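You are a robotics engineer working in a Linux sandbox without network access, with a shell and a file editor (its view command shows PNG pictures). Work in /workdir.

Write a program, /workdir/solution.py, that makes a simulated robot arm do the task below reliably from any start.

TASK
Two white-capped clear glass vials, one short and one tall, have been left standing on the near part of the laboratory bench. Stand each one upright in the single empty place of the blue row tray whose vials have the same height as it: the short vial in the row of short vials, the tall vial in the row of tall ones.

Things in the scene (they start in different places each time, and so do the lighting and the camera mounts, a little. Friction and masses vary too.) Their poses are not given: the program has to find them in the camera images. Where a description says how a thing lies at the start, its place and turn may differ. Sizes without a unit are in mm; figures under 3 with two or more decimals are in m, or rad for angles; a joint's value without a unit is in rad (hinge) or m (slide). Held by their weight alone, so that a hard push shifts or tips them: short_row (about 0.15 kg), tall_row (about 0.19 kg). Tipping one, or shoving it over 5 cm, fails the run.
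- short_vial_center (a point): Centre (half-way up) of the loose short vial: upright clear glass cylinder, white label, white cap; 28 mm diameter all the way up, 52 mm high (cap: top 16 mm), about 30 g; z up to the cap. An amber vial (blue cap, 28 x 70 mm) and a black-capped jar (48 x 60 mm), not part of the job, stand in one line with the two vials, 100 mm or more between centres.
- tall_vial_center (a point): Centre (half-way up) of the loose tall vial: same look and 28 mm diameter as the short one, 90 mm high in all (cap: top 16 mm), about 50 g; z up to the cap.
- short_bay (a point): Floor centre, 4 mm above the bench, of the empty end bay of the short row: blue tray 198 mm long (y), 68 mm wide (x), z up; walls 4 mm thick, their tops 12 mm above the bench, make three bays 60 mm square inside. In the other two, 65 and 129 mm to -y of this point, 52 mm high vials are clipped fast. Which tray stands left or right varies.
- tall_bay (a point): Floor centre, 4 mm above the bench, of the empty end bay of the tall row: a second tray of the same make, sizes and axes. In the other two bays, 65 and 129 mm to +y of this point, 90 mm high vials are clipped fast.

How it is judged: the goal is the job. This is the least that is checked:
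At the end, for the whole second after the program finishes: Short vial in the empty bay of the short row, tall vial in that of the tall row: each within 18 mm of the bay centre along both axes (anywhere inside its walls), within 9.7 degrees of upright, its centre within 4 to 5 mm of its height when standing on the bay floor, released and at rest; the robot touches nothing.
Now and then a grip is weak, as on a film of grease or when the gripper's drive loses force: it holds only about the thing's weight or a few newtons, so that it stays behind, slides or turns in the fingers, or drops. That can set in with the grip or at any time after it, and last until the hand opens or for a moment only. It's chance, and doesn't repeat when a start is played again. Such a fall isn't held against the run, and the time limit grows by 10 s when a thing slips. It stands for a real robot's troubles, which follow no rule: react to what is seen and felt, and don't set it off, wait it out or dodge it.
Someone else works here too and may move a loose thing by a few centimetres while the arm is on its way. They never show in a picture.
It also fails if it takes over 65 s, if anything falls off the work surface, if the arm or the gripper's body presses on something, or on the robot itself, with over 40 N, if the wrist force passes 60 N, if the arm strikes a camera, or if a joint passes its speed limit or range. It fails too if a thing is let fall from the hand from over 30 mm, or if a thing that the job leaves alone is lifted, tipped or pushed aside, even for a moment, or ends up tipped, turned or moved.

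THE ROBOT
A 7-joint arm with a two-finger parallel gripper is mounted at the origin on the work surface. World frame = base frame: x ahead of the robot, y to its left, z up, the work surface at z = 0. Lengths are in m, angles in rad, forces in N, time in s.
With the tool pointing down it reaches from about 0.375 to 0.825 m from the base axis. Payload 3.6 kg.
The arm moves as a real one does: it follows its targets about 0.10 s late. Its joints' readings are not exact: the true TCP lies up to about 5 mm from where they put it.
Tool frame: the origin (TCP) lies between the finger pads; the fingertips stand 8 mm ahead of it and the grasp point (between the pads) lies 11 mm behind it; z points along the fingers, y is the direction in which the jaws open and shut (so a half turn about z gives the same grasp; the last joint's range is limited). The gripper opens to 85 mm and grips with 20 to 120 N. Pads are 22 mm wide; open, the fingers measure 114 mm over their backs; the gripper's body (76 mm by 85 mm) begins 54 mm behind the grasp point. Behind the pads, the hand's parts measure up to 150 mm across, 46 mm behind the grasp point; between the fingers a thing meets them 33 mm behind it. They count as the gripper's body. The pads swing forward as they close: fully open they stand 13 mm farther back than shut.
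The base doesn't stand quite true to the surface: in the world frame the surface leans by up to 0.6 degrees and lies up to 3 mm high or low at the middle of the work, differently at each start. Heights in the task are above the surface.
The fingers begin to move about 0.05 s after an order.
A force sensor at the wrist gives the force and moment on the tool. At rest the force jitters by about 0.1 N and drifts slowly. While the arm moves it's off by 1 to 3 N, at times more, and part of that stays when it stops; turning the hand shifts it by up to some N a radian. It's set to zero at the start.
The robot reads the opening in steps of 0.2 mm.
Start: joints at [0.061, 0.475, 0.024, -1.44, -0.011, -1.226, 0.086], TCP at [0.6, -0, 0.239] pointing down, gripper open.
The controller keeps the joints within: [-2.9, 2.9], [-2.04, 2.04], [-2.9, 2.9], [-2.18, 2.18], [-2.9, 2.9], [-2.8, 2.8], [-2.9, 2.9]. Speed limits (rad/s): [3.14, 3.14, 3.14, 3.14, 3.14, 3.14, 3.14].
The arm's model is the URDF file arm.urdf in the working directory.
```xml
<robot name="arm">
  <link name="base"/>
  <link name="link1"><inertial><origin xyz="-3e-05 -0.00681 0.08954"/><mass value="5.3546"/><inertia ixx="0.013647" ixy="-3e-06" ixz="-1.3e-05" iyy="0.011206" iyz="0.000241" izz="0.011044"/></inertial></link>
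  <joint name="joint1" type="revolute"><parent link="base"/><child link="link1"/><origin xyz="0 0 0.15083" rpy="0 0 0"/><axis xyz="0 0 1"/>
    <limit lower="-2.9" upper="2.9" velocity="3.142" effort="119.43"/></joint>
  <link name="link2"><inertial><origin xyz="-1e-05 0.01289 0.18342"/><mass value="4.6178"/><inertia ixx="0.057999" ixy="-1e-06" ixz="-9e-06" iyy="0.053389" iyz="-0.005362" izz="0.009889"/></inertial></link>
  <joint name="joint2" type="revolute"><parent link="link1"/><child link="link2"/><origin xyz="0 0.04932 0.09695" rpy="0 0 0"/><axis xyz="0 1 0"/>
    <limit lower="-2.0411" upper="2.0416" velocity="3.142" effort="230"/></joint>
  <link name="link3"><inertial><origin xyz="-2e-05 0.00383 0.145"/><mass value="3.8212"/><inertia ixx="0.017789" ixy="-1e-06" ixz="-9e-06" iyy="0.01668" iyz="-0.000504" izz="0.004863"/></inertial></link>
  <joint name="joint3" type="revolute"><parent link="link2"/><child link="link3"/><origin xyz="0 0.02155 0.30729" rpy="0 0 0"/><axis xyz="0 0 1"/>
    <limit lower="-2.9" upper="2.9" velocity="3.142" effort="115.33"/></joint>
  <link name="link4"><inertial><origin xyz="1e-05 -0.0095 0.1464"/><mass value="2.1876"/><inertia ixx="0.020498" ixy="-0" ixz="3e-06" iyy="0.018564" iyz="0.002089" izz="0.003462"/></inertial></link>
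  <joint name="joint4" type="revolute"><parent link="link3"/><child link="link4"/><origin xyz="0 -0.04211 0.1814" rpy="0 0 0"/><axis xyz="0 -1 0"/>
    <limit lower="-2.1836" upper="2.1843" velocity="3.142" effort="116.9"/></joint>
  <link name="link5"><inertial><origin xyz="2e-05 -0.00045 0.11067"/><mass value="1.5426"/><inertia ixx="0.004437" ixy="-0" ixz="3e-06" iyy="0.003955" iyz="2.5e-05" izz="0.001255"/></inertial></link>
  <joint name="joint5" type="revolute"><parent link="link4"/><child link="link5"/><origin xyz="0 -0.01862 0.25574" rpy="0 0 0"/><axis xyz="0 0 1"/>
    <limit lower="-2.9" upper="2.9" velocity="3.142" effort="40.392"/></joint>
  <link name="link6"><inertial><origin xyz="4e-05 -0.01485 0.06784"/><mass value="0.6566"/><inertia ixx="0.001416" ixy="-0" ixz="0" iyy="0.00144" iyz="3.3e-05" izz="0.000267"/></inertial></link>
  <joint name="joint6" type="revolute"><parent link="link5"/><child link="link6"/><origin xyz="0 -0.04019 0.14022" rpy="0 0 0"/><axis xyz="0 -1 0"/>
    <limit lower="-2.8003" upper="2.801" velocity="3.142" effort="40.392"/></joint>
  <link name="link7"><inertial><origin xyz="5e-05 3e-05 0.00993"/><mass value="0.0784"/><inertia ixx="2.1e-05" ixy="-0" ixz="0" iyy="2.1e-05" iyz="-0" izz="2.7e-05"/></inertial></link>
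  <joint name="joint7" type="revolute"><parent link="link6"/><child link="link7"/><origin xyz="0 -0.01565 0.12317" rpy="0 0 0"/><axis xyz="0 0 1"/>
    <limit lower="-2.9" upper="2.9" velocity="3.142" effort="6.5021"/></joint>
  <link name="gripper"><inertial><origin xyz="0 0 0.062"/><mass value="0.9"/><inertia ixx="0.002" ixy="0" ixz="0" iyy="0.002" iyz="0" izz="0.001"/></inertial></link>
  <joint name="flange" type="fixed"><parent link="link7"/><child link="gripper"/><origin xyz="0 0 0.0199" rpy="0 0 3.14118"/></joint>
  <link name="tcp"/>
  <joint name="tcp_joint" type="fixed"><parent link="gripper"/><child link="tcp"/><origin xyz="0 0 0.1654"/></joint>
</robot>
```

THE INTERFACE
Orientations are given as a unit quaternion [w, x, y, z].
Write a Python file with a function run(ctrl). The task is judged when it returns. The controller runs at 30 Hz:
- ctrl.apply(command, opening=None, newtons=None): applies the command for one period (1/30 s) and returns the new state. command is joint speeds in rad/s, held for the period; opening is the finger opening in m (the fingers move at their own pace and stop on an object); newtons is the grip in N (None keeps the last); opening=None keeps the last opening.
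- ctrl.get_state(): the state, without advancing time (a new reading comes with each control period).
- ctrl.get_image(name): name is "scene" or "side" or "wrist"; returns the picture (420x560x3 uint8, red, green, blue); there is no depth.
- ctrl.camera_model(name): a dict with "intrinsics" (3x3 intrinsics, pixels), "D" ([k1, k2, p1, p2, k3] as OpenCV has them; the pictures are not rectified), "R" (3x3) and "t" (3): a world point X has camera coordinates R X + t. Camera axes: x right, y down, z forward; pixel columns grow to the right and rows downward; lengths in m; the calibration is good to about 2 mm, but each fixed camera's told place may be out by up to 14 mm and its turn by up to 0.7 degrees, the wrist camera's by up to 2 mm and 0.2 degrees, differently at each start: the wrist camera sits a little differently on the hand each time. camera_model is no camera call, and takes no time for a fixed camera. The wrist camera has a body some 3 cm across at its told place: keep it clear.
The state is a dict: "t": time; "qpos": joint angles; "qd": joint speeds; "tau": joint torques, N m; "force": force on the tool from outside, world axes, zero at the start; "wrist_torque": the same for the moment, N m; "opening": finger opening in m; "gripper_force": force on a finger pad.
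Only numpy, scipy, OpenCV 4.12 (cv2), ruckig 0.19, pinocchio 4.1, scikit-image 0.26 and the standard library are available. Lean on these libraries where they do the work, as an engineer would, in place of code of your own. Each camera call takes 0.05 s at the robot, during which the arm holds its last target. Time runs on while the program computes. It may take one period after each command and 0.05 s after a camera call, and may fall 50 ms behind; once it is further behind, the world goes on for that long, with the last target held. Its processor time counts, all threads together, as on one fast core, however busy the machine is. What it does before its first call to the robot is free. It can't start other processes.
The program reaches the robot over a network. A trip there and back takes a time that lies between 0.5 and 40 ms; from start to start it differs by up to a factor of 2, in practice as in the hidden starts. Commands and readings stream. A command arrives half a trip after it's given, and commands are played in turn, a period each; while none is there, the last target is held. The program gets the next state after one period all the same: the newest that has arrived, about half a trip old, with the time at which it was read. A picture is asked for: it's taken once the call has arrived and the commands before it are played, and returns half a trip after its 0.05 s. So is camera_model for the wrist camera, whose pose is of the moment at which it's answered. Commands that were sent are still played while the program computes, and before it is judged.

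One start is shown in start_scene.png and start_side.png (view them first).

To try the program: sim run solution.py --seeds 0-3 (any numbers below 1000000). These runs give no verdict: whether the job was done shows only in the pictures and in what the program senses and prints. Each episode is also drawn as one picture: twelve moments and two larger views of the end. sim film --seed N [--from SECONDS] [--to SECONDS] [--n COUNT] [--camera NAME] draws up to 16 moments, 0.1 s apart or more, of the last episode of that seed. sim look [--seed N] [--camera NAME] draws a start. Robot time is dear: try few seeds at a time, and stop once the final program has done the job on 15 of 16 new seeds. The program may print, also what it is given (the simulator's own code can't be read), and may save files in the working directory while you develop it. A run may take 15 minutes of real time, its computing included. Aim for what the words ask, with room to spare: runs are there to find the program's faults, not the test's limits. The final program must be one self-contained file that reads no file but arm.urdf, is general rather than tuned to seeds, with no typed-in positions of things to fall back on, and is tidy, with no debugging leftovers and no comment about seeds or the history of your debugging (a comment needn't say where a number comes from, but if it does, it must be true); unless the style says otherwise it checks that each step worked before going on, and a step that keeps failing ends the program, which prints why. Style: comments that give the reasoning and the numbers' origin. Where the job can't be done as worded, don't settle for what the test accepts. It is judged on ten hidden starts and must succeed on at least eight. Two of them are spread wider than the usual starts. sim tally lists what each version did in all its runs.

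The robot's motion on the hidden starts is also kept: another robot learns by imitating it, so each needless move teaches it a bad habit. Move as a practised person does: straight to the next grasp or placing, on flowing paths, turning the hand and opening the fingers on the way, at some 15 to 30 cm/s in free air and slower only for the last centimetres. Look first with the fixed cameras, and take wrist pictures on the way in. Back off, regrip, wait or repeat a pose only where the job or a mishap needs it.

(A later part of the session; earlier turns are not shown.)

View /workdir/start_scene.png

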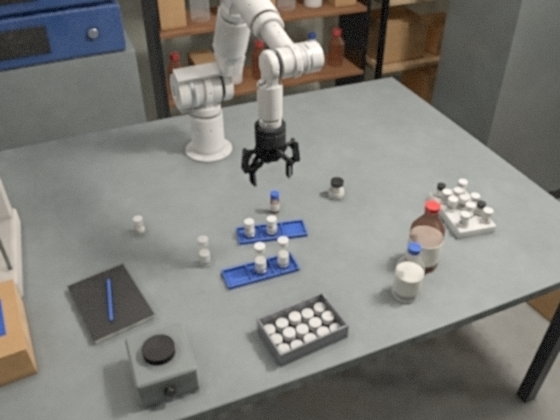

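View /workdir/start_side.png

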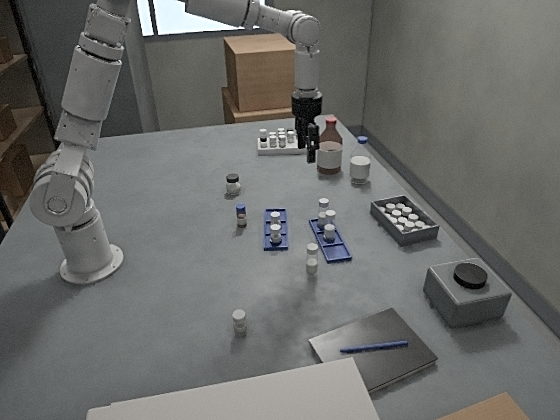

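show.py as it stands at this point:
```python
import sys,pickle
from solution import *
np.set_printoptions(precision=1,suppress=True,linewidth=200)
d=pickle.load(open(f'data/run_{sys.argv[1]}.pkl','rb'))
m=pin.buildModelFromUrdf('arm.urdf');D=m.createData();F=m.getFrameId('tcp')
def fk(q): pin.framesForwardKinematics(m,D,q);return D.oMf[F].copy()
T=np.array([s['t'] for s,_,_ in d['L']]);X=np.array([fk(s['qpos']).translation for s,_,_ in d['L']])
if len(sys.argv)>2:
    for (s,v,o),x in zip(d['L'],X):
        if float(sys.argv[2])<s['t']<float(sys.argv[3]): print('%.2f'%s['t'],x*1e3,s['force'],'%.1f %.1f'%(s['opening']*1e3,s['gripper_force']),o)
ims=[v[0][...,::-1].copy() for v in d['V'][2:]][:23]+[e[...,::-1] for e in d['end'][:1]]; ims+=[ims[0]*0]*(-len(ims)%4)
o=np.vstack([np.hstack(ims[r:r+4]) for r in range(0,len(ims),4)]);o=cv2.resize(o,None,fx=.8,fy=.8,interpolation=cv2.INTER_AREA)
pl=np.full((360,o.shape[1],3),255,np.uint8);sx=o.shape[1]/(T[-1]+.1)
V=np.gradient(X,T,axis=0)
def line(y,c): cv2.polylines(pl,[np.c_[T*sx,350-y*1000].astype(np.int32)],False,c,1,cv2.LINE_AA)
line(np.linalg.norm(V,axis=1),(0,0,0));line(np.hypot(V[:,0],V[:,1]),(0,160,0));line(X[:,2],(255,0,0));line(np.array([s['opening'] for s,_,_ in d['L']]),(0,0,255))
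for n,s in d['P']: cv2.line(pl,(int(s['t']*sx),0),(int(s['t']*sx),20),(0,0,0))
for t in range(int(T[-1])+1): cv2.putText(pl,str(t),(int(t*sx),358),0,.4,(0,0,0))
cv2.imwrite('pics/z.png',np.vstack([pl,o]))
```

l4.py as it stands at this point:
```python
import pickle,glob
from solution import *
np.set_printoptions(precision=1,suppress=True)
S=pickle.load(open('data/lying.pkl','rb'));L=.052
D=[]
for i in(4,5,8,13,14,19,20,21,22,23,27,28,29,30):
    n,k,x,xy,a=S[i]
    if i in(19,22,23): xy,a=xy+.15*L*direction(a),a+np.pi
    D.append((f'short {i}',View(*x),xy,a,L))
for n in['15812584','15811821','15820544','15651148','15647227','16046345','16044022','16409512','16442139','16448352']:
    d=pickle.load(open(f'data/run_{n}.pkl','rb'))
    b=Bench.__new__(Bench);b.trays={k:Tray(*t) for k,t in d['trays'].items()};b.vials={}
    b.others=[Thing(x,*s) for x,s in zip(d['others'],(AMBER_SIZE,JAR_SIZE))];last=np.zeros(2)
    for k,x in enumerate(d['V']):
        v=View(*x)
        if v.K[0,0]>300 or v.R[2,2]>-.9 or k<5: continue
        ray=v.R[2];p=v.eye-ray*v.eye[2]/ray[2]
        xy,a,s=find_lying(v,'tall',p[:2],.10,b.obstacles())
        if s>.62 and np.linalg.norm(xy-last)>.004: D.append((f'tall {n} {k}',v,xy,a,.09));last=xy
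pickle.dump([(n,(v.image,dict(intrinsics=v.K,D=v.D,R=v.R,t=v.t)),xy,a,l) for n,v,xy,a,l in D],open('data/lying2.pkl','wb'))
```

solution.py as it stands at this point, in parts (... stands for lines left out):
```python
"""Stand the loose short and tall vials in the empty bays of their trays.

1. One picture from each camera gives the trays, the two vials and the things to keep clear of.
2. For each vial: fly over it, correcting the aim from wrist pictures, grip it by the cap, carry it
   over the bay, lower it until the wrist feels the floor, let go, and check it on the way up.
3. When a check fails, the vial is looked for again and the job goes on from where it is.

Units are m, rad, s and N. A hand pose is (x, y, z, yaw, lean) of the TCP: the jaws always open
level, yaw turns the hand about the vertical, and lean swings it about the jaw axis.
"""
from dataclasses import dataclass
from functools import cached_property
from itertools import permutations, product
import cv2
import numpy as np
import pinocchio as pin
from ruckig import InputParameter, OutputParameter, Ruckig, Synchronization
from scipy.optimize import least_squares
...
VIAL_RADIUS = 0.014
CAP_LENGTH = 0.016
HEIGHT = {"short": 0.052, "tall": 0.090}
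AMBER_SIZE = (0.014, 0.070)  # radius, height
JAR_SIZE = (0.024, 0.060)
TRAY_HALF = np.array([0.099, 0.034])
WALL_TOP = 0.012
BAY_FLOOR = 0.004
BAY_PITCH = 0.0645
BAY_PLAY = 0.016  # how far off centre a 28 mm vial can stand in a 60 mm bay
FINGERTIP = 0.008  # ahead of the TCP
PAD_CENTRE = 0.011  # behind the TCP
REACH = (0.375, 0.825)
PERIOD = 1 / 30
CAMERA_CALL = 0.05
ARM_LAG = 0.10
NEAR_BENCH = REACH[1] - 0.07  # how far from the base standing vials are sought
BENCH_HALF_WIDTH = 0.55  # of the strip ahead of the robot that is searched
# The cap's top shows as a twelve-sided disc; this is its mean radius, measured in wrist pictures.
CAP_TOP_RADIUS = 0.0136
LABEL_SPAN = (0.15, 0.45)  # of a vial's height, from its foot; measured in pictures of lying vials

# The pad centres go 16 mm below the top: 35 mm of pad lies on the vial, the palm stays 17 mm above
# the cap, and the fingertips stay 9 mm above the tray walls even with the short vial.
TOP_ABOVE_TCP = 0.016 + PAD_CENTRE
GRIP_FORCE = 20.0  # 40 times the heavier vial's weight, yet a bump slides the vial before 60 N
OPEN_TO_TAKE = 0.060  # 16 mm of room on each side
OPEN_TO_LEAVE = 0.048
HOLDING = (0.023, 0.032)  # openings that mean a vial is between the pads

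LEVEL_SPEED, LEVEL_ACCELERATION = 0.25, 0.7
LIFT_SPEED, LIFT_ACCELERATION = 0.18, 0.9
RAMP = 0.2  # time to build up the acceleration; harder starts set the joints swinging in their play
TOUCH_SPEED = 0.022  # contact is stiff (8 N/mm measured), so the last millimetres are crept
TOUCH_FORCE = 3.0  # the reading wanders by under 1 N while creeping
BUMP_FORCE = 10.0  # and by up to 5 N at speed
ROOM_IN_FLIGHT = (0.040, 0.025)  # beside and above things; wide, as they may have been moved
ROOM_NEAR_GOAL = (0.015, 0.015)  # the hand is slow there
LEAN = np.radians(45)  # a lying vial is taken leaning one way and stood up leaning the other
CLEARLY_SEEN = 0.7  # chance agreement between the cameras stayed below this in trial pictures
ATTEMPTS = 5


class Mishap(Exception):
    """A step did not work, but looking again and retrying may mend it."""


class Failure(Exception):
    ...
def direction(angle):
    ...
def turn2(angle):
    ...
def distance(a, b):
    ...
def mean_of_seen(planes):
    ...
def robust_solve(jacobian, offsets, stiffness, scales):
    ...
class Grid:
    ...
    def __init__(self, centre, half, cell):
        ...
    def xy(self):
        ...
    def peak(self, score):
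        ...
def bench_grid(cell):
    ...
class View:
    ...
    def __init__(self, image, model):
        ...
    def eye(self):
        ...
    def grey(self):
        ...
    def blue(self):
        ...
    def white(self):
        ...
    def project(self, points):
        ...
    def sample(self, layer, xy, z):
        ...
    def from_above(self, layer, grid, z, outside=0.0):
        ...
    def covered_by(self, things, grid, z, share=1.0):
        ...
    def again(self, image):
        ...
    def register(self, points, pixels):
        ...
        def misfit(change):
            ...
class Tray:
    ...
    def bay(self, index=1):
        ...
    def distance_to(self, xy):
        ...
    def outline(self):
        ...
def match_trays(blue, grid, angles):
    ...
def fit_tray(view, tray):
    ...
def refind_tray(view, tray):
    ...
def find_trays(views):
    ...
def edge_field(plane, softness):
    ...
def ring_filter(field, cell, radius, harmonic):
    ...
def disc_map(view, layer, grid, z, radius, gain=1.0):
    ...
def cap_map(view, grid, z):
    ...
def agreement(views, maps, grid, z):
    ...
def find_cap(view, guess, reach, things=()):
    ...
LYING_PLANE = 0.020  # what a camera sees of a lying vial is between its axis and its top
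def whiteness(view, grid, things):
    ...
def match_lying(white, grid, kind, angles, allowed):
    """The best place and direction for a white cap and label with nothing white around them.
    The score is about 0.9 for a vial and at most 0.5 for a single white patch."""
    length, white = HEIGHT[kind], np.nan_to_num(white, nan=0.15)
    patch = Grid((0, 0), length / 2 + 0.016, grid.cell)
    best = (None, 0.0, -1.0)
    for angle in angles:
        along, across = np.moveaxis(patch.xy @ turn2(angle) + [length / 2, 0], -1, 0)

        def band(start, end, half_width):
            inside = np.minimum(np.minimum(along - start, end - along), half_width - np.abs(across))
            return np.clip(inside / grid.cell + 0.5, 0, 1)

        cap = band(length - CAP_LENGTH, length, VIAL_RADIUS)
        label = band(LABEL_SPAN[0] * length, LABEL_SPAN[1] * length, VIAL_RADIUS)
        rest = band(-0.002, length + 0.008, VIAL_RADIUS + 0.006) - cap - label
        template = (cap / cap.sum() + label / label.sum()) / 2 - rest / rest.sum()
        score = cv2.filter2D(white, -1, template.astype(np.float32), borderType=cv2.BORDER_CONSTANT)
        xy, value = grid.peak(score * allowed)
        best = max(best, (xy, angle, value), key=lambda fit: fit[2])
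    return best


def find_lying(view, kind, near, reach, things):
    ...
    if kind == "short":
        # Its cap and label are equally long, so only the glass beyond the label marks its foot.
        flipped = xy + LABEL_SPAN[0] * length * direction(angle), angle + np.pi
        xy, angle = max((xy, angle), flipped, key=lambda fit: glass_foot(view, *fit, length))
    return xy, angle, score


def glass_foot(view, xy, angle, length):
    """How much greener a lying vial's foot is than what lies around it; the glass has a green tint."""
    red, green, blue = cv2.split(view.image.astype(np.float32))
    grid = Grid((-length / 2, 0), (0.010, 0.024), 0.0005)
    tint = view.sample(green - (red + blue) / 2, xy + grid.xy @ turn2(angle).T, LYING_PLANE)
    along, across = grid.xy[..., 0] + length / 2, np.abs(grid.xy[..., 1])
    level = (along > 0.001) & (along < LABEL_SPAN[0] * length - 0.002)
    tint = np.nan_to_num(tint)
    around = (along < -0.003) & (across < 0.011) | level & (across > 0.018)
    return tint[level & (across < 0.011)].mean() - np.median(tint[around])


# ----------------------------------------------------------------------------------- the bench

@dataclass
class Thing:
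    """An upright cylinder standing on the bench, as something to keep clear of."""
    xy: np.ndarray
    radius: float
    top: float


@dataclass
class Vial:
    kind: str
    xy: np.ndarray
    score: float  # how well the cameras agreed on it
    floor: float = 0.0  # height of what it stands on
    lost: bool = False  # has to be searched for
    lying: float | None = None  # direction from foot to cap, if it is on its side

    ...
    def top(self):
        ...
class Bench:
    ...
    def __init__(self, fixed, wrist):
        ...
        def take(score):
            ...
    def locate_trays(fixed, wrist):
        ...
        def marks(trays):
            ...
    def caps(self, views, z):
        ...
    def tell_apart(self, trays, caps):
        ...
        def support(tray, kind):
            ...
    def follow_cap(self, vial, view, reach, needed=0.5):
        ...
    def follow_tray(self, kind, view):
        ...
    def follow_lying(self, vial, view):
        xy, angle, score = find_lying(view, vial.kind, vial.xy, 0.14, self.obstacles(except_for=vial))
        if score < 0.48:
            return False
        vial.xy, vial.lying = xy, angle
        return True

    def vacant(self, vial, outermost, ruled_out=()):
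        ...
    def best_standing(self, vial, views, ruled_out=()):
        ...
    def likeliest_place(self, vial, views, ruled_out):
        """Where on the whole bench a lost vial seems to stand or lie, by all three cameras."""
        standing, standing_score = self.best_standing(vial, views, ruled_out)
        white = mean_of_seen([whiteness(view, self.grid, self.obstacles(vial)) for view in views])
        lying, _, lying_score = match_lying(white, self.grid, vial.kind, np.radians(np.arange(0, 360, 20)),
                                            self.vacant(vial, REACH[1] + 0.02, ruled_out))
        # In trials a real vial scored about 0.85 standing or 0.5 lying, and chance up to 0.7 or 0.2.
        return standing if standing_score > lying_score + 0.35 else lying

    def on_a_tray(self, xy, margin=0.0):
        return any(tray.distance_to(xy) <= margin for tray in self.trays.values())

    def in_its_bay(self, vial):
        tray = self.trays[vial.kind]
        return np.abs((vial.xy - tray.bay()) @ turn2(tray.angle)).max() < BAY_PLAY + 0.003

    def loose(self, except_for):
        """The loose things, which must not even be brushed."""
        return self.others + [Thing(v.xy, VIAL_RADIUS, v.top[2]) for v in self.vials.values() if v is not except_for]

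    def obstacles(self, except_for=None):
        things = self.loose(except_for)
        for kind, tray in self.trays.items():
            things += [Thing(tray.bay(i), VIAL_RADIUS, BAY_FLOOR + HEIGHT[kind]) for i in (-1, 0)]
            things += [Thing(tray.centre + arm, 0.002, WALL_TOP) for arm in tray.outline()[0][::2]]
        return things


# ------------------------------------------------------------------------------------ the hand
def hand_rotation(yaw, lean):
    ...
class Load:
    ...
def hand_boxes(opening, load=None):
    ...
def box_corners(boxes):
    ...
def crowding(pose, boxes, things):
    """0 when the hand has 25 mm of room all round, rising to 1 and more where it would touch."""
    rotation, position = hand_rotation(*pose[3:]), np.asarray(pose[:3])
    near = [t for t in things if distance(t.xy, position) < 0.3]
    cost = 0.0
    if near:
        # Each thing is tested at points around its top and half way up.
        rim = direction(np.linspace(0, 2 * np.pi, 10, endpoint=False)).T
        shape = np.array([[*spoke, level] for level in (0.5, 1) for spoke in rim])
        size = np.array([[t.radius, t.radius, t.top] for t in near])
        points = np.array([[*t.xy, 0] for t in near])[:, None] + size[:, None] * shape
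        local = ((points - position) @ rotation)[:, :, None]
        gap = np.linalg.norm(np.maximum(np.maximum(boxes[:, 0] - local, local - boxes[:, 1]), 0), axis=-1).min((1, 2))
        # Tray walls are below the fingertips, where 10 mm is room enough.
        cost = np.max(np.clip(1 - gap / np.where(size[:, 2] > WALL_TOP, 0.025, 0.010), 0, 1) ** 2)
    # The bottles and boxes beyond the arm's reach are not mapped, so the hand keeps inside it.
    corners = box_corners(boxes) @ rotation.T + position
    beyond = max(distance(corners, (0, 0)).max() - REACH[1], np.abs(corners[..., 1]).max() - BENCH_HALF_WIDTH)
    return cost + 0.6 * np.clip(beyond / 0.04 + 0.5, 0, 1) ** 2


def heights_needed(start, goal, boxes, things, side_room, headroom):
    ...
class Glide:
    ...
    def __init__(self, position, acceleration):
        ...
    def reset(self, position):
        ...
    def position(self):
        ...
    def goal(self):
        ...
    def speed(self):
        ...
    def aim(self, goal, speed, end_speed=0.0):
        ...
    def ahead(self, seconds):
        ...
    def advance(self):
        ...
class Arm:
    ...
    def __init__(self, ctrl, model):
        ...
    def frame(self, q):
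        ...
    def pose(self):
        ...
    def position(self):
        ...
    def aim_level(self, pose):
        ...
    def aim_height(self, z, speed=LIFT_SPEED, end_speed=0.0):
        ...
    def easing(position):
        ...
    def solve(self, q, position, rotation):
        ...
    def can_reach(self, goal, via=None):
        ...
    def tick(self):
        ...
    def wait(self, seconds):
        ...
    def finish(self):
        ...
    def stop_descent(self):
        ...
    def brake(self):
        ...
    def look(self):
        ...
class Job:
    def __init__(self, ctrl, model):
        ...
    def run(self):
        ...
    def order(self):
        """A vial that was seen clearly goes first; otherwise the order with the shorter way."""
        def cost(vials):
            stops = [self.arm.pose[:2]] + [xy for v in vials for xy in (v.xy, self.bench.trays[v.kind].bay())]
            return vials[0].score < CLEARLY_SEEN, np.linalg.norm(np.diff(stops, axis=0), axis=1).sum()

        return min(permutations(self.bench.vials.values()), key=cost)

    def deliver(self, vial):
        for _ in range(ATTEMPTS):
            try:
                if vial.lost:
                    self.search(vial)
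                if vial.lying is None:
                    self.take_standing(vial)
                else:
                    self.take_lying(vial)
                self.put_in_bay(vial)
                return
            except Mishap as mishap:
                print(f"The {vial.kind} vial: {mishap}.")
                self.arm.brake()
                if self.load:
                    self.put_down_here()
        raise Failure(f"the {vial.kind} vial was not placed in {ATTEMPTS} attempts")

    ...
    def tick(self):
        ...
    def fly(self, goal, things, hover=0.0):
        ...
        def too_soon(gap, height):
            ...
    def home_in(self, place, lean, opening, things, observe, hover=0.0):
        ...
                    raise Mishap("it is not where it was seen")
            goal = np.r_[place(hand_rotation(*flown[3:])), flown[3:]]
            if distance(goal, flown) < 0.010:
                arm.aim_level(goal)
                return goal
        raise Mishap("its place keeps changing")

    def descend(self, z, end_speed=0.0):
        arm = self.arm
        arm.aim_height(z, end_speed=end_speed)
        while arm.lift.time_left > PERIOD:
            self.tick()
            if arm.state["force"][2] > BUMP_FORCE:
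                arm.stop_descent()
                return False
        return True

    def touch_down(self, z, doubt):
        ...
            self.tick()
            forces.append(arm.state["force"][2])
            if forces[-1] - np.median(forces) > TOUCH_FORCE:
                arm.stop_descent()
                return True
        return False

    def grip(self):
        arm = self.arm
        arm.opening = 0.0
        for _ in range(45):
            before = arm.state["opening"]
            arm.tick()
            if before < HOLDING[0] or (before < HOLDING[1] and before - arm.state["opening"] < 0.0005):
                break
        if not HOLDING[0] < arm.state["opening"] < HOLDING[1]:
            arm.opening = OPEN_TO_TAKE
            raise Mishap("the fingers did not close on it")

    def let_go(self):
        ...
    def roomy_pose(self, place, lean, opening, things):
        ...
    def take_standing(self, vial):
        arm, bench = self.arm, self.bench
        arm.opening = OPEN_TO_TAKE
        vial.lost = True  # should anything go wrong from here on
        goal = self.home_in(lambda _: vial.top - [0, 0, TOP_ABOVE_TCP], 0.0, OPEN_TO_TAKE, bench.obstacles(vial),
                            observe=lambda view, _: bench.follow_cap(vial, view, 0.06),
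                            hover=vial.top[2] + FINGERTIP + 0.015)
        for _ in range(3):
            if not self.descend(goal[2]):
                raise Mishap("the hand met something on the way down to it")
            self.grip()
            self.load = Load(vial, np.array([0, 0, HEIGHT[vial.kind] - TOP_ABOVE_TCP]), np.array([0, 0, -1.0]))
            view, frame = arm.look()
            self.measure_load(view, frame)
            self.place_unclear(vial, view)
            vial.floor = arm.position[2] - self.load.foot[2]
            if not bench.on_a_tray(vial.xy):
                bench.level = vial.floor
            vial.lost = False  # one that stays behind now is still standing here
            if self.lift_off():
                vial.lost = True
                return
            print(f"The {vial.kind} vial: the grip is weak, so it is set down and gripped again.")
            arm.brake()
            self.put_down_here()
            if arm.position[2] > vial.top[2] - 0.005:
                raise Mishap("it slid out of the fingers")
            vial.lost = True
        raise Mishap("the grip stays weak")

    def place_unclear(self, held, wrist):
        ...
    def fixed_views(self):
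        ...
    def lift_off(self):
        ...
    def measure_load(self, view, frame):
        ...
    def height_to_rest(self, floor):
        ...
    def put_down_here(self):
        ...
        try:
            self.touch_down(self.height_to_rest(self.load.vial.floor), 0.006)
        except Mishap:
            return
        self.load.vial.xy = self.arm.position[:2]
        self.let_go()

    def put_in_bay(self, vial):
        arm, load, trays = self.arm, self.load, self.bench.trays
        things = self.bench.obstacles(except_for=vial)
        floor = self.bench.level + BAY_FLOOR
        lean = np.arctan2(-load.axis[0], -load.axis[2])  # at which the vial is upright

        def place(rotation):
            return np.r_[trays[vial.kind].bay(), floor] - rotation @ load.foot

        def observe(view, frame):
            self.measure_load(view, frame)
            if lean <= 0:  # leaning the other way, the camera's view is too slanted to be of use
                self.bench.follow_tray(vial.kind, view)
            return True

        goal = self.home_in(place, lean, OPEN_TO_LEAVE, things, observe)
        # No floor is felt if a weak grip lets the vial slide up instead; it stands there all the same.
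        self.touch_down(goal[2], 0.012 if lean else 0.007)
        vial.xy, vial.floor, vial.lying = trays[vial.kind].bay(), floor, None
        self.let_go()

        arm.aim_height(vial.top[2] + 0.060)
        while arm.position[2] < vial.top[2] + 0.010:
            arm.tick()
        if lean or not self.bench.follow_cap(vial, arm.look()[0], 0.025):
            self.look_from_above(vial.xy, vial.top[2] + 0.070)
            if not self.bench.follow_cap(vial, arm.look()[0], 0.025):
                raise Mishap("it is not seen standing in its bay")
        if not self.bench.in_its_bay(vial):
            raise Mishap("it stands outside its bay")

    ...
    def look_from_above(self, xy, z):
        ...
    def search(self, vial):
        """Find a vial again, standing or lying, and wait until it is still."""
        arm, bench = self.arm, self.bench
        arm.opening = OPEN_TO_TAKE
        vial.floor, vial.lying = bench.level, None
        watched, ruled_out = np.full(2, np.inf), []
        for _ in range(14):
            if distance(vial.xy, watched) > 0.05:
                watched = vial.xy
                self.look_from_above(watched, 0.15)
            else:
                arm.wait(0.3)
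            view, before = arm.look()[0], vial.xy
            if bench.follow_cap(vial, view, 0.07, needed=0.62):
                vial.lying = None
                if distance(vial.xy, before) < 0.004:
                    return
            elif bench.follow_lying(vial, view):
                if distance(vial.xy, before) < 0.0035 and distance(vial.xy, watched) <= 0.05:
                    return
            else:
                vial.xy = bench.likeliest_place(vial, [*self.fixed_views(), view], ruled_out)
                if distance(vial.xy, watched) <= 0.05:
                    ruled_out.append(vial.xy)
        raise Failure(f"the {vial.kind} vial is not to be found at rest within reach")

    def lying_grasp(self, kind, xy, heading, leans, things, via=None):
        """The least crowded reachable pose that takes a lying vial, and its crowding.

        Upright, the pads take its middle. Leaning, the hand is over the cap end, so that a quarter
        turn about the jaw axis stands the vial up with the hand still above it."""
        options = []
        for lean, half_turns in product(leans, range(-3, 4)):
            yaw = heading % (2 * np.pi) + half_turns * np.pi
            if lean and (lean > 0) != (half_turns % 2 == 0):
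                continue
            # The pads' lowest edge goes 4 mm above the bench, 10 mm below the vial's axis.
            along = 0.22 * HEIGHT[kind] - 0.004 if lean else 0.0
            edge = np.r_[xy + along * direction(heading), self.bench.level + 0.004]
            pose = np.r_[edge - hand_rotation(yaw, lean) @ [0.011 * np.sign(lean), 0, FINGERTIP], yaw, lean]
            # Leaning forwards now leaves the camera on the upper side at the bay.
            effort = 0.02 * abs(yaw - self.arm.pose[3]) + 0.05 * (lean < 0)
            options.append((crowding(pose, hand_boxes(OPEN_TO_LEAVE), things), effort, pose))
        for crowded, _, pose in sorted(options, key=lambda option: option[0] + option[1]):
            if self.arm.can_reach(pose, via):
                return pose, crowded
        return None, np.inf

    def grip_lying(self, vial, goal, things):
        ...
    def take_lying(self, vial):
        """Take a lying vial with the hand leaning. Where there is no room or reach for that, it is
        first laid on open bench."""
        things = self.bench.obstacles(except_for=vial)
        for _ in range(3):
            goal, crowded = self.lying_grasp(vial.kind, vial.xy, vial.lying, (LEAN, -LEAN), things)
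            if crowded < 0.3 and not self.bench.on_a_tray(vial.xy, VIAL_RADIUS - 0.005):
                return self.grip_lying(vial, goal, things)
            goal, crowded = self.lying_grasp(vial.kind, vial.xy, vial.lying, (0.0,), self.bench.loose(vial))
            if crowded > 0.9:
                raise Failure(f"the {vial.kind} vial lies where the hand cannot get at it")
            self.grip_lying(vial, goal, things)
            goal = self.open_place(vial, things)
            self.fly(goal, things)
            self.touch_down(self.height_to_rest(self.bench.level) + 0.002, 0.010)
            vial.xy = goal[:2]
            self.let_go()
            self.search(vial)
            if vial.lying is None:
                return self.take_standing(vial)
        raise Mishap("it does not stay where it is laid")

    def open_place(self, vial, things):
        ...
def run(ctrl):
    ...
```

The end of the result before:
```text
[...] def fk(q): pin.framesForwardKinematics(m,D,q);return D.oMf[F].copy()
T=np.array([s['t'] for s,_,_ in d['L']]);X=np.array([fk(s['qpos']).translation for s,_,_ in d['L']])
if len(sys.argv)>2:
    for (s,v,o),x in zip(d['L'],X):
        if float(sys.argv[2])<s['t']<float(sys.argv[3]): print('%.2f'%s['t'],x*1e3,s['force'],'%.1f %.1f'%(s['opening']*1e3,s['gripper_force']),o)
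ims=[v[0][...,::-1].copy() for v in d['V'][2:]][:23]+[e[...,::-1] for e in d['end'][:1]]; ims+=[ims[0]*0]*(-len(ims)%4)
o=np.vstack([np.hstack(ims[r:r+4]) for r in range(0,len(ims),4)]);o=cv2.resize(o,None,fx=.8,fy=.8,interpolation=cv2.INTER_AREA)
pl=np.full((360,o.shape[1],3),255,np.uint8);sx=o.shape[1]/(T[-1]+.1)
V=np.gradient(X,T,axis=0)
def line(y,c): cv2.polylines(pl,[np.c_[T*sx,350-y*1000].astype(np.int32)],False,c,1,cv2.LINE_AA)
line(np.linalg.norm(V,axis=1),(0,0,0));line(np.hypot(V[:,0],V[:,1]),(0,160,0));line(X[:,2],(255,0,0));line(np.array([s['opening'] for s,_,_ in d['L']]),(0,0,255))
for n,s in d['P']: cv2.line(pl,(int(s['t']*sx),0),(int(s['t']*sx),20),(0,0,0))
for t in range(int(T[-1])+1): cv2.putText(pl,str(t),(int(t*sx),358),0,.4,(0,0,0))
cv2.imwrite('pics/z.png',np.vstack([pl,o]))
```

```bash
cd /workdir && cp solution.py v2.txt && python - <<'EOF'
s=open('solution.py').read()
def rep(a,b):
    global s
    assert s.count(a)==1,a
    s=s.replace(a,b)
a=s.index('def glass_foot'); b=s.index('# ----------------------------------------------------------------------------------- the bench')
s=s[:a]+'''def glass_foot(view, xy, angle, length):
    """How much the end beyond a lying vial's label looks like glass rather than bare bench.

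    Two signs are added, as shadow or glare can defeat either one: it has the tint of the glass
    between label and cap, and it has an outline, of two sides and an end."""
    grid = Grid((0, 0), (length / 2 + 0.016, 0.022), 0.0005)
    colour = np.nan_to_num(view.sample(view.image.astype(np.float32), xy + grid.xy @ turn2(angle).T, LYING_PLANE))
    along, across = grid.xy[0, :, 0] + length / 2, grid.xy[:, 0, 1]
    foot = (along > 0.001) & (along < LABEL_SPAN[0] * length - 0.002)
    waist = (along > LABEL_SPAN[1] * length + 0.003) & (along < length - CAP_LENGTH - 0.003)
    middle, beside = np.abs(across) < 0.010, np.abs(across) > 0.017

    grey = colour.mean(-1, keepdims=True)
    chroma = 150 * (colour - grey) / (grey + 20)  # in grey levels, as on a well-lit bench
    foot_tint, glass_tint = (np.median(chroma[middle][:, part], (0, 1)) - np.median(chroma[beside][:, part], (0, 1))
                             for part in (foot, waist))

    smooth = cv2.GaussianBlur(colour, (0, 0), 1)
    crossings = [smooth[np.abs(across - side) < 0.0033][:, foot].swapaxes(0, 1) for side in (-0.0137, 0.0137)]
    crossings.append(smooth[middle][:, np.abs(along) < 0.0033])
    # An edge counts only if it runs along most of its side.
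    edges = [np.percentile(np.linalg.norm(rows[:, 4:] - rows[:, :-4], axis=-1), 40, axis=0).max() for rows in crossings]
    return foot_tint @ glass_tint / (np.linalg.norm(glass_tint) + 1e-6) + np.log1p(edges).sum()


'''+s[b:]
rep('''    The score is about 0.9 for a vial and at most 0.5 for a single white patch."""''','''    The score is 1 for a perfect match and at most 0.5 for a single white patch."""''')
rep('''        xy, angle, score = find_lying(view, vial.kind, vial.xy, 0.14, self.obstacles(except_for=vial))
''','''        """Update a fallen vial from a wrist picture; whether it was seen. It is sought widely only
        until it is first found, as the boxes of other vials hold white patches too."""
        reach = 0.14 if vial.lying is None else 0.07
        xy, angle, score = find_lying(view, vial.kind, vial.xy, reach, self.obstacles(except_for=vial))
''')
rep('''    def loose(self, except_for):
        """The loose things, which must not even be brushed."""
        return self.others + [Thing(v.xy, VIAL_RADIUS, v.top[2]) for v in self.vials.values() if v is not except_for]

    def obstacles(self, except_for=None):
        things = self.loose(except_for)
''','''    def obstacles(self, except_for=None):
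        """The loose things, the clipped vials, and the tray walls as rows of low posts."""
        things = self.others + [Thing(v.xy, VIAL_RADIUS, v.top[2]) for v in self.vials.values() if v is not except_for]
''')
rep('''        Upright, the pads take its middle. Leaning, the hand is over the cap end, so that a quarter
        turn about the jaw axis stands the vial up with the hand still above it."""
        options = []
        for lean, half_turns in product(leans, range(-3, 4)):
''','''        Upright, the pads take its middle, or an end if that has more room. Leaning, the hand is over
        the cap end, so that a quarter turn about the jaw axis stands the vial up with the hand still
        above it."""
        options = []
        for lean, half_turns, shift in product(leans, range(-3, 4), (0, -0.3, 0.3)):
''')
rep('''            if lean and (lean > 0) != (half_turns % 2 == 0):
''','''            if lean and (shift or (lean > 0) != (half_turns % 2 == 0)):
''')
rep('''- 0.004 if lean else 0.0
''','''- 0.004 if lean else shift * HEIGHT[kind]
''')
rep('''+ 0.05 * (lean < 0)
''','''+ 0.05 * (lean < 0) + 0.5 * abs(shift)
''')
rep('''            goal, crowded = self.lying_grasp(vial.kind, vial.xy, vial.lying, (0.0,), self.bench.loose(vial))
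''','''            standing = [thing for thing in things if thing.top > WALL_TOP]
            goal, crowded = self.lying_grasp(vial.kind, vial.xy, vial.lying, (0.0,), standing)
''')
open('solution.py','w').write(s)
EOF
cat > l6.py <<'EOF'
import pickle
from solution import *
for n,x,xy,a,l in pickle.load(open('data/lying2.pkl','rb')):
    if l<.06:
        v=View(*x);print(n,'%.1f'%(glass_foot(v,xy,a,l)-glass_foot(v,xy+.15*l*direction(a),a+np.pi,l)))
EOF
python l6.py; echo '{"drop":44,"grip":1,"ticks":3,"gap":0.032}' > cfg.json; sim run dev.py --seeds 15,18
```

```text
short 4 2.4
short 5 2.6
short 8 30.1
short 13 1.3
short 14 2.2
short 19 4.9
short 20 6.5
short 21 6.9
short 22 4.8
short 23 4.7
short 27 8.0
short 28 8.9
short 29 1.1
short 30 1.1
seed 15: ran (8.77 s, 0.45 s of it while the program computed)
  peaks (forces smoothed over 0.04 s; joint_speed as a share of its limit): {'wrist_N': 4.79, 'joint_speed': 0.41}
  printed:
      cap True [ 413.1 -145.1   52.2]
      grip [ 412.2 -146.1   24.6] [-19.6   0. ] 2.9
      foot 29.0 F 20.0
      foot 28.9 F 19.7
    FORCED DROP 4.3667
    The short vial: it slipped out of the fingers.
      cap False [505.5  15.5  47.5]
      lying True [447.5  40.8] 82
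      cap False [447.5  40.8  47.5]
      lying True [446.2  42. ] 81
    Stopped: the short vial lies where the hand cannot get at it.
    data/run_16609910.pkl end t=7.4
seed 18: ran (27.44 s, 0.33 s of it while the program computed)
  peaks (forces smoothed over 0.04 s; joint_speed as a share of its limit): {'wrist_N': 7.64, 'joint_speed': 0.77}; upsets: ['short_vial was moved 35 mm at 0.9 s']
  printed:
      cap True [471.6  50.1  52.9]
      cap True [473.3  50.5  54.2]
      grip [474.2  47.6  27.4] [-49.9   0. ] 3.2
      foot 25.9 F 20.1
      foot 26.4 F 19.7
    FORCED DROP 4.6917
    The short vial: it slipped out of the fingers.
      cap False [666.7 -12.3  53.6]
      lying True [588.7  15.7] 106
      cap False [588.7  15.7  53.6]
      lying True [585.7  13.7] 108
      cap False [585.7  13.7  53.6]
      lying True [585.7  13.7] 108
      touch False -7.4 [-72. -45.] 10.3
      grip [584.1  18.3  19. ] [-72. -45.] 10.6
      foot 24.2 F 14.1
      touch True 0.9 [88. 45.] 15.2
      cap True [699.  -38.8  59.3]
      cap True [ 321.4 -326.    92.7]
      cap True [ 322.1 -327.    88.6]
      grip [ 322.1 -327.1   61.6] [88. -0.] 21.0
      foot 62.5 F 20.8
      foot 62.7 F 20.5
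      foot 63.8 F 20.5
      touch True 1.1 [88. -0.] 25.0
      cap True [643.7 170.5  97.4]
    Both vials stand in their bays.
    data/run_16635659.pkl end t=26.0
seed 15 drawn, picture: /workdir/pics/film_81_15.png
seed 18 drawn, picture: /workdir/pics/film_81_18.png
2 run
```

```bash
cd /workdir && python show.py 16609910
```

View /workdir/pics/z.png

View /workdir/pics/film_81_18.png

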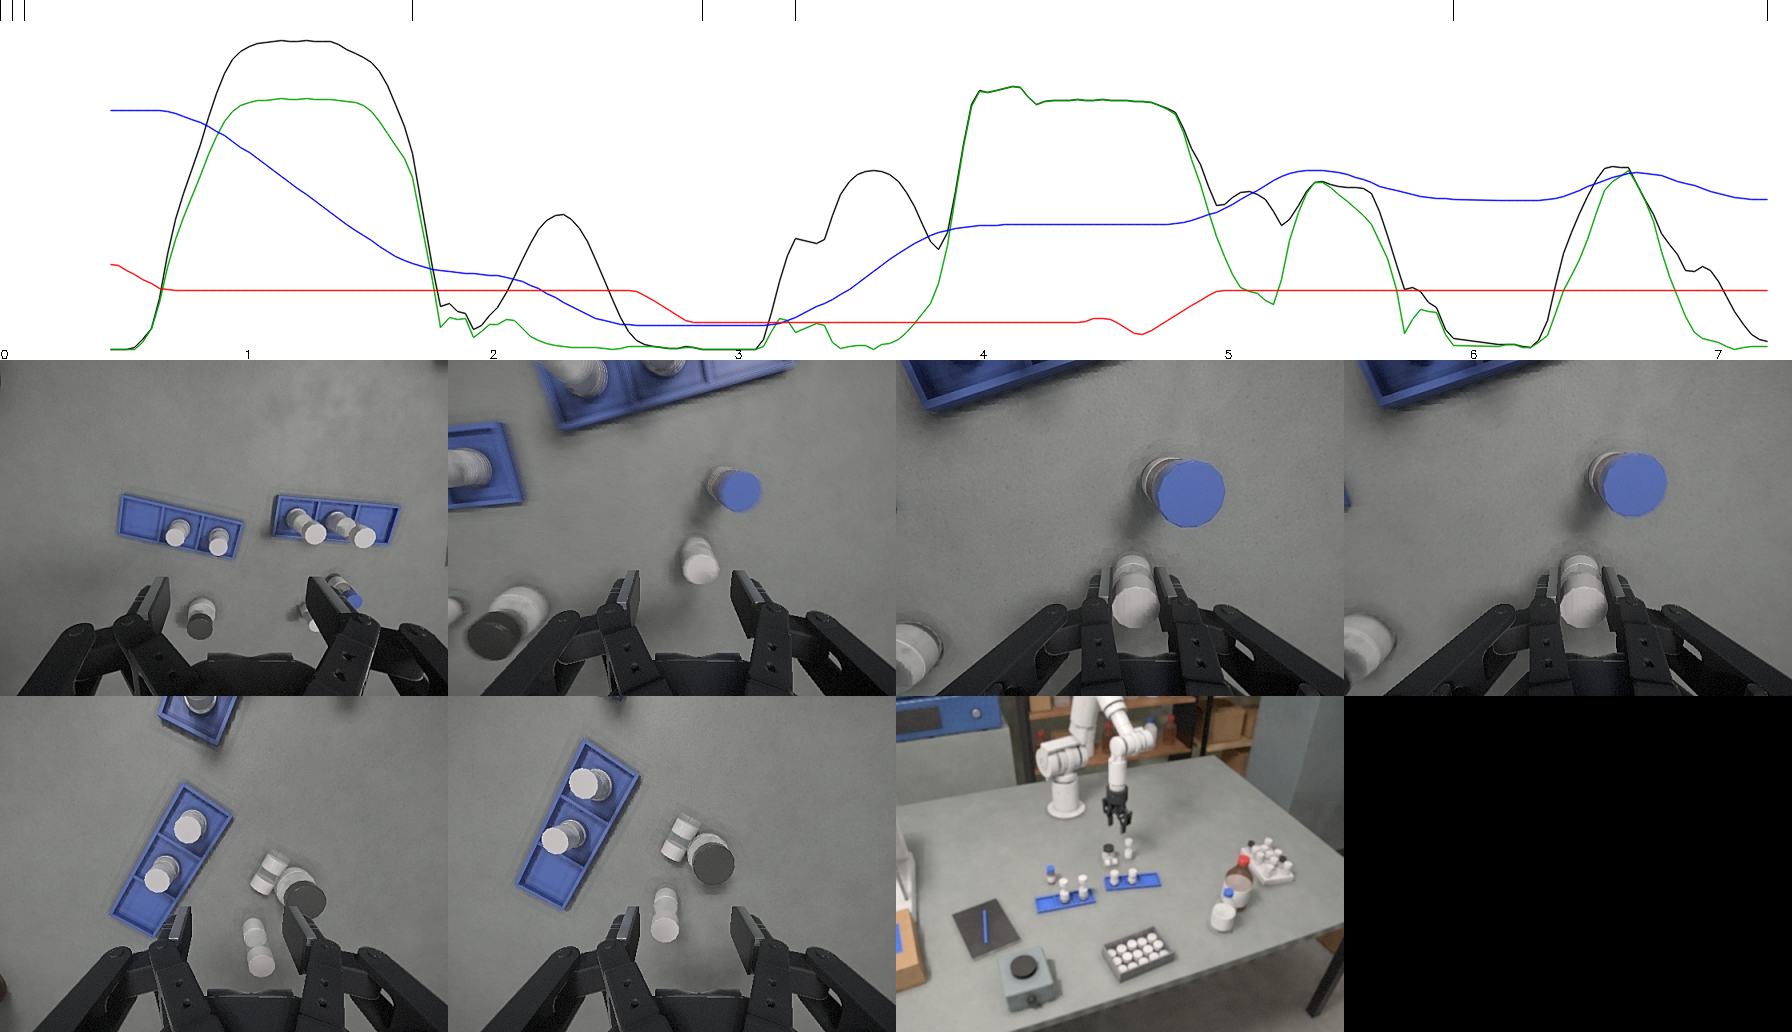

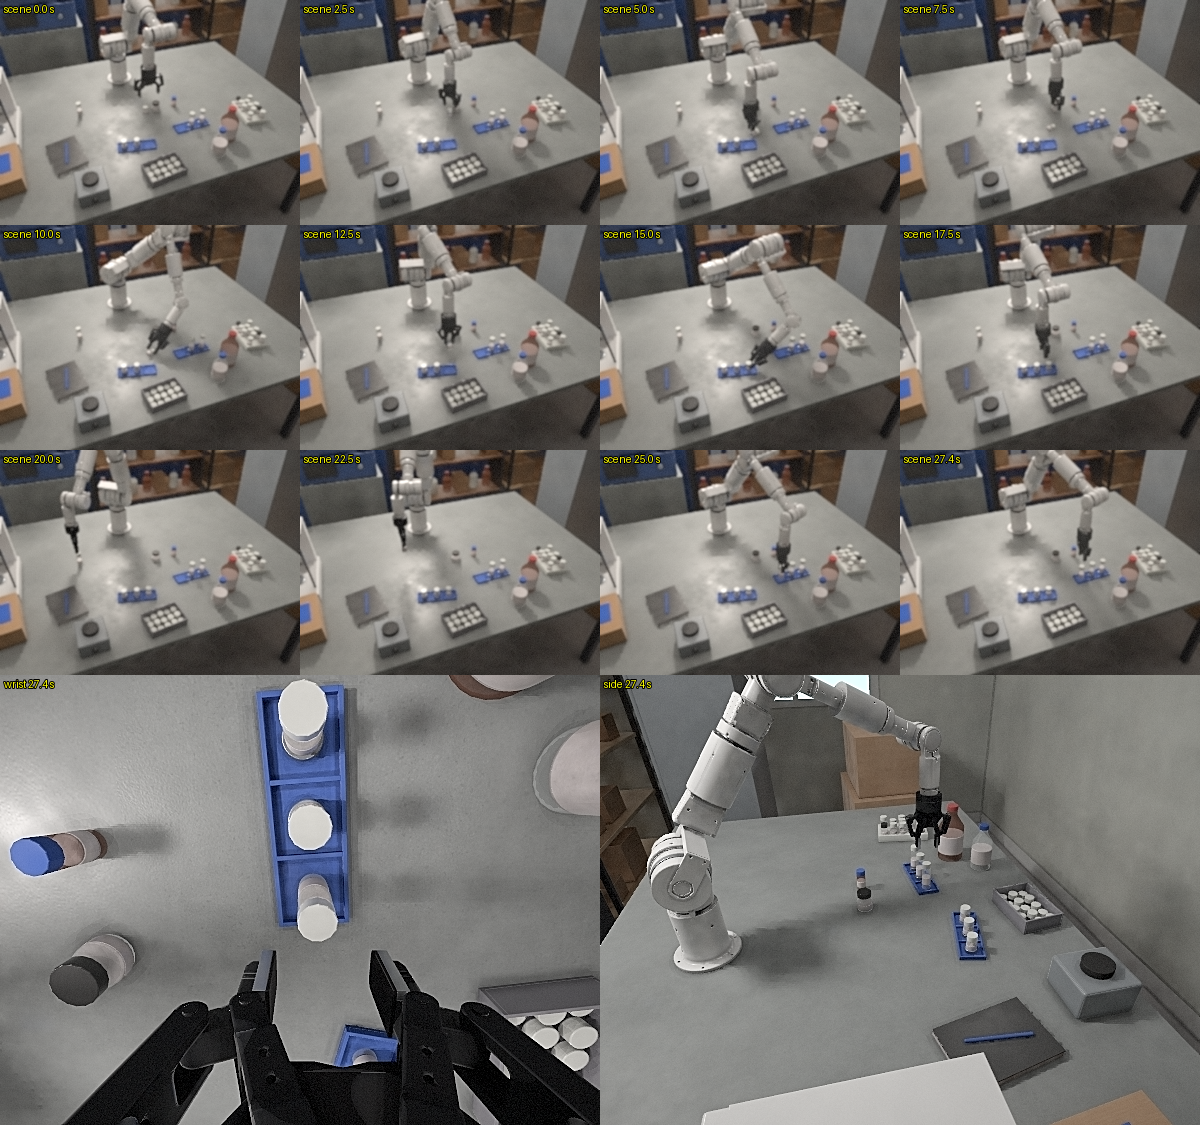

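```bash
cd /workdir && echo '{}' > cfg.json && python - <<'EOF'
s=open('solution.py').read()
def rep(a,b):
    global s
    assert s.count(a)==1,a
    s=s.replace(a,b)
rep('''3. When a check fails, the vial is looked for again and the job goes on from where it is.
''','''3. When a check fails, the job goes on from where the vial is: one in a weak grip is set down and
   gripped again, and one that has fallen over is found, taken with the hand leaning, and stood up.
''')
rep("# 40 times the heavier vial's weight, yet a bump slides the vial before 60 N","# the gripper's least, and still 40 times the heavier vial's weight")
rep("# chance agreement between the cameras stayed below this in trial pictures","# about the most that the cameras agreed by chance in trial pictures")
rep("ATTEMPTS = 5\n","ATTEMPTS = 5  # per vial; more would not fit in the time allowed\n")
rep("        # In trials a real vial scored about 0.85 standing or 0.5 lying, and chance up to 0.7 or 0.2.\n",
    "        # The two scores have different scales: chance alone gives a standing one of up to 0.7.\n")
rep("# The bottles and boxes beyond the arm's reach are not mapped","# The bottles and boxes at the rim of the arm's reach are not mapped")
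rep('''        arm, bench = self.arm, self.bench
        arm.opening = OPEN_TO_TAKE
        vial.lost = True  #''','''        """Grip a standing vial by its cap and lift it, making sure that it comes along."""
        arm, bench = self.arm, self.bench
        arm.opening = OPEN_TO_TAKE
        vial.lost = True  #''')
rep('''    def put_in_bay(self, vial):
''','''    def put_in_bay(self, vial):
        """Stand the load in its bay by feel, and see on the way up that it stands there."""
''')
rep('''    def descend(self, z, end_speed=0.0):
''','''    def descend(self, z, end_speed=0.0):
        """Go down at speed; whether the way was clear."""
''')
rep('''    def grip(self):
''','''    def grip(self):
        """Close the fingers until they stop, which must be at a vial's width."""
''')
rep('''    def deliver(self, vial):
''','''    def deliver(self, vial):
        """Bring one vial to its bay, starting afresh after each mishap."""
''')
open('solution.py','w').write(s)
EOF
python -m pyflakes solution.py 2>&1 | head; awk 'length>120' solution.py; python - <<'EOF'
import re,ast
s=open('/workdir/solution.py').read()
for n in set(re.findall(r'def (\w+)',s))|set(re.findall(r'^([A-Z_]+) =',s,re.M)):
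    if len(re.findall(r'\b'+n+r'\b',s))<2: print('unused',n)
EOF
sim run solution.py --seeds 200-203
```

```text
seed 200: ran (15.52 s, 0.23 s of it while the program computed)
  peaks (forces smoothed over 0.04 s; joint_speed as a share of its limit): {'wrist_N': 9.27, 'joint_speed': 0.42}
  printed:
    The tall vial: the grip is weak, so it is set down and gripped again.
    Both vials stand in their bays.
seed 201: ran (14.89 s, 0.13 s of it while the program computed)
  peaks (forces smoothed over 0.04 s; joint_speed as a share of its limit): {'wrist_N': 9.79, 'joint_speed': 0.27}
  printed:
    Both vials stand in their bays.
seed 202: ran (16.13 s, 0.33 s of it while the program computed)
  peaks (forces smoothed over 0.04 s; joint_speed as a share of its limit): {'wrist_N': 7.63, 'joint_speed': 0.29}
  printed:
    The tall vial: the grip is weak, so it is set down and gripped again.
    Both vials stand in their bays.
seed 203: ran (17.43 s, 0.25 s of it while the program computed)
  peaks (forces smoothed over 0.04 s; joint_speed as a share of its limit): {'wrist_N': 8.92, 'joint_speed': 0.24}; upsets: ['short_vial was moved 23 mm at 1.4 s']
  printed:
    Both vials stand in their bays.
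seed 200 drawn, picture: /workdir/pics/film_85_200.png
seed 201 drawn, picture: /workdir/pics/film_85_201.png
seed 202 drawn, picture: /workdir/pics/film_85_202.png
seed 203 drawn, picture: /workdir/pics/film_85_203.png
4 run
```

View /workdir/pics/film_85_200.png

```bash
cd /workdir && sim film --seed 202 --from 0 --to 16 --n 16 --camera wrist; cat > weak.py <<'EOF'
import pickle,glob,numpy as np
for f in sorted(glob.glob('data/run_*.pkl')):
    L=pickle.load(open(f,'rb'))['L']
    w=[(round(s['t'],1),round(s['gripper_force'],1)) for (p,_,_),(s,_,o) in zip(L,L[1:]) if o==0 and p['gripper_force']>=7 and s['gripper_force']<7]
    print(f,w)
EOF
python weak.py
```

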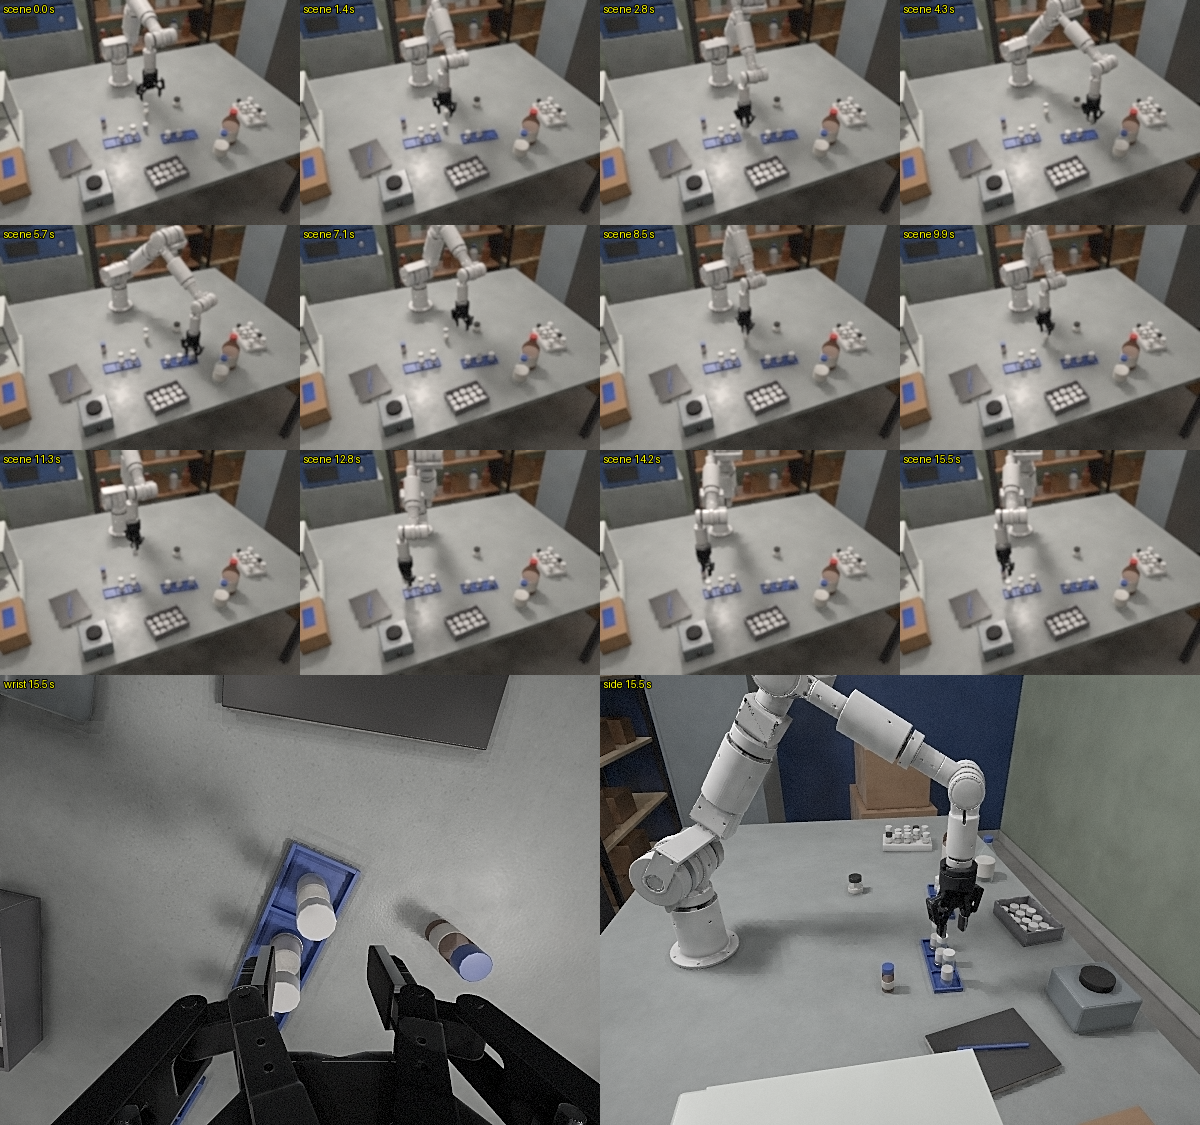

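```text
picture: /workdir/pics/part_1_202.png
data/run_15446273.pkl []
data/run_15457335.pkl [(7.5, 6.4)]
data/run_15639421.pkl []
data/run_15647227.pkl []
data/run_15651148.pkl []
data/run_15657101.pkl [(8.7, 4.9)]
data/run_15811821.pkl []
data/run_15812329.pkl []
data/run_15812584.pkl []
data/run_15817280.pkl []
data/run_15819252.pkl []
data/run_15820544.pkl []
data/run_16028321.pkl []
data/run_16044022.pkl [(10.7, 0.8), (21.5, 6.2)]
data/run_16046345.pkl []
data/run_16117860.pkl []
data/run_16126244.pkl [(3.2, 6.6), (7.4, 5.5)]
data/run_16144666.pkl []
data/run_16147082.pkl [(4.1, 5.1)]
data/run_16150049.pkl []
data/run_16159539.pkl []
data/run_16162091.pkl []
data/run_16162624.pkl []
data/run_16394769.pkl [(3.8, 2.6)]
data/run_16407216.pkl []
data/run_16409512.pkl []
data/run_16439012.pkl []
data/run_16442139.pkl []
data/run_16448352.pkl [(2.3, 3.3)]
data/run_16609910.pkl []
data/run_16635659.pkl []
```

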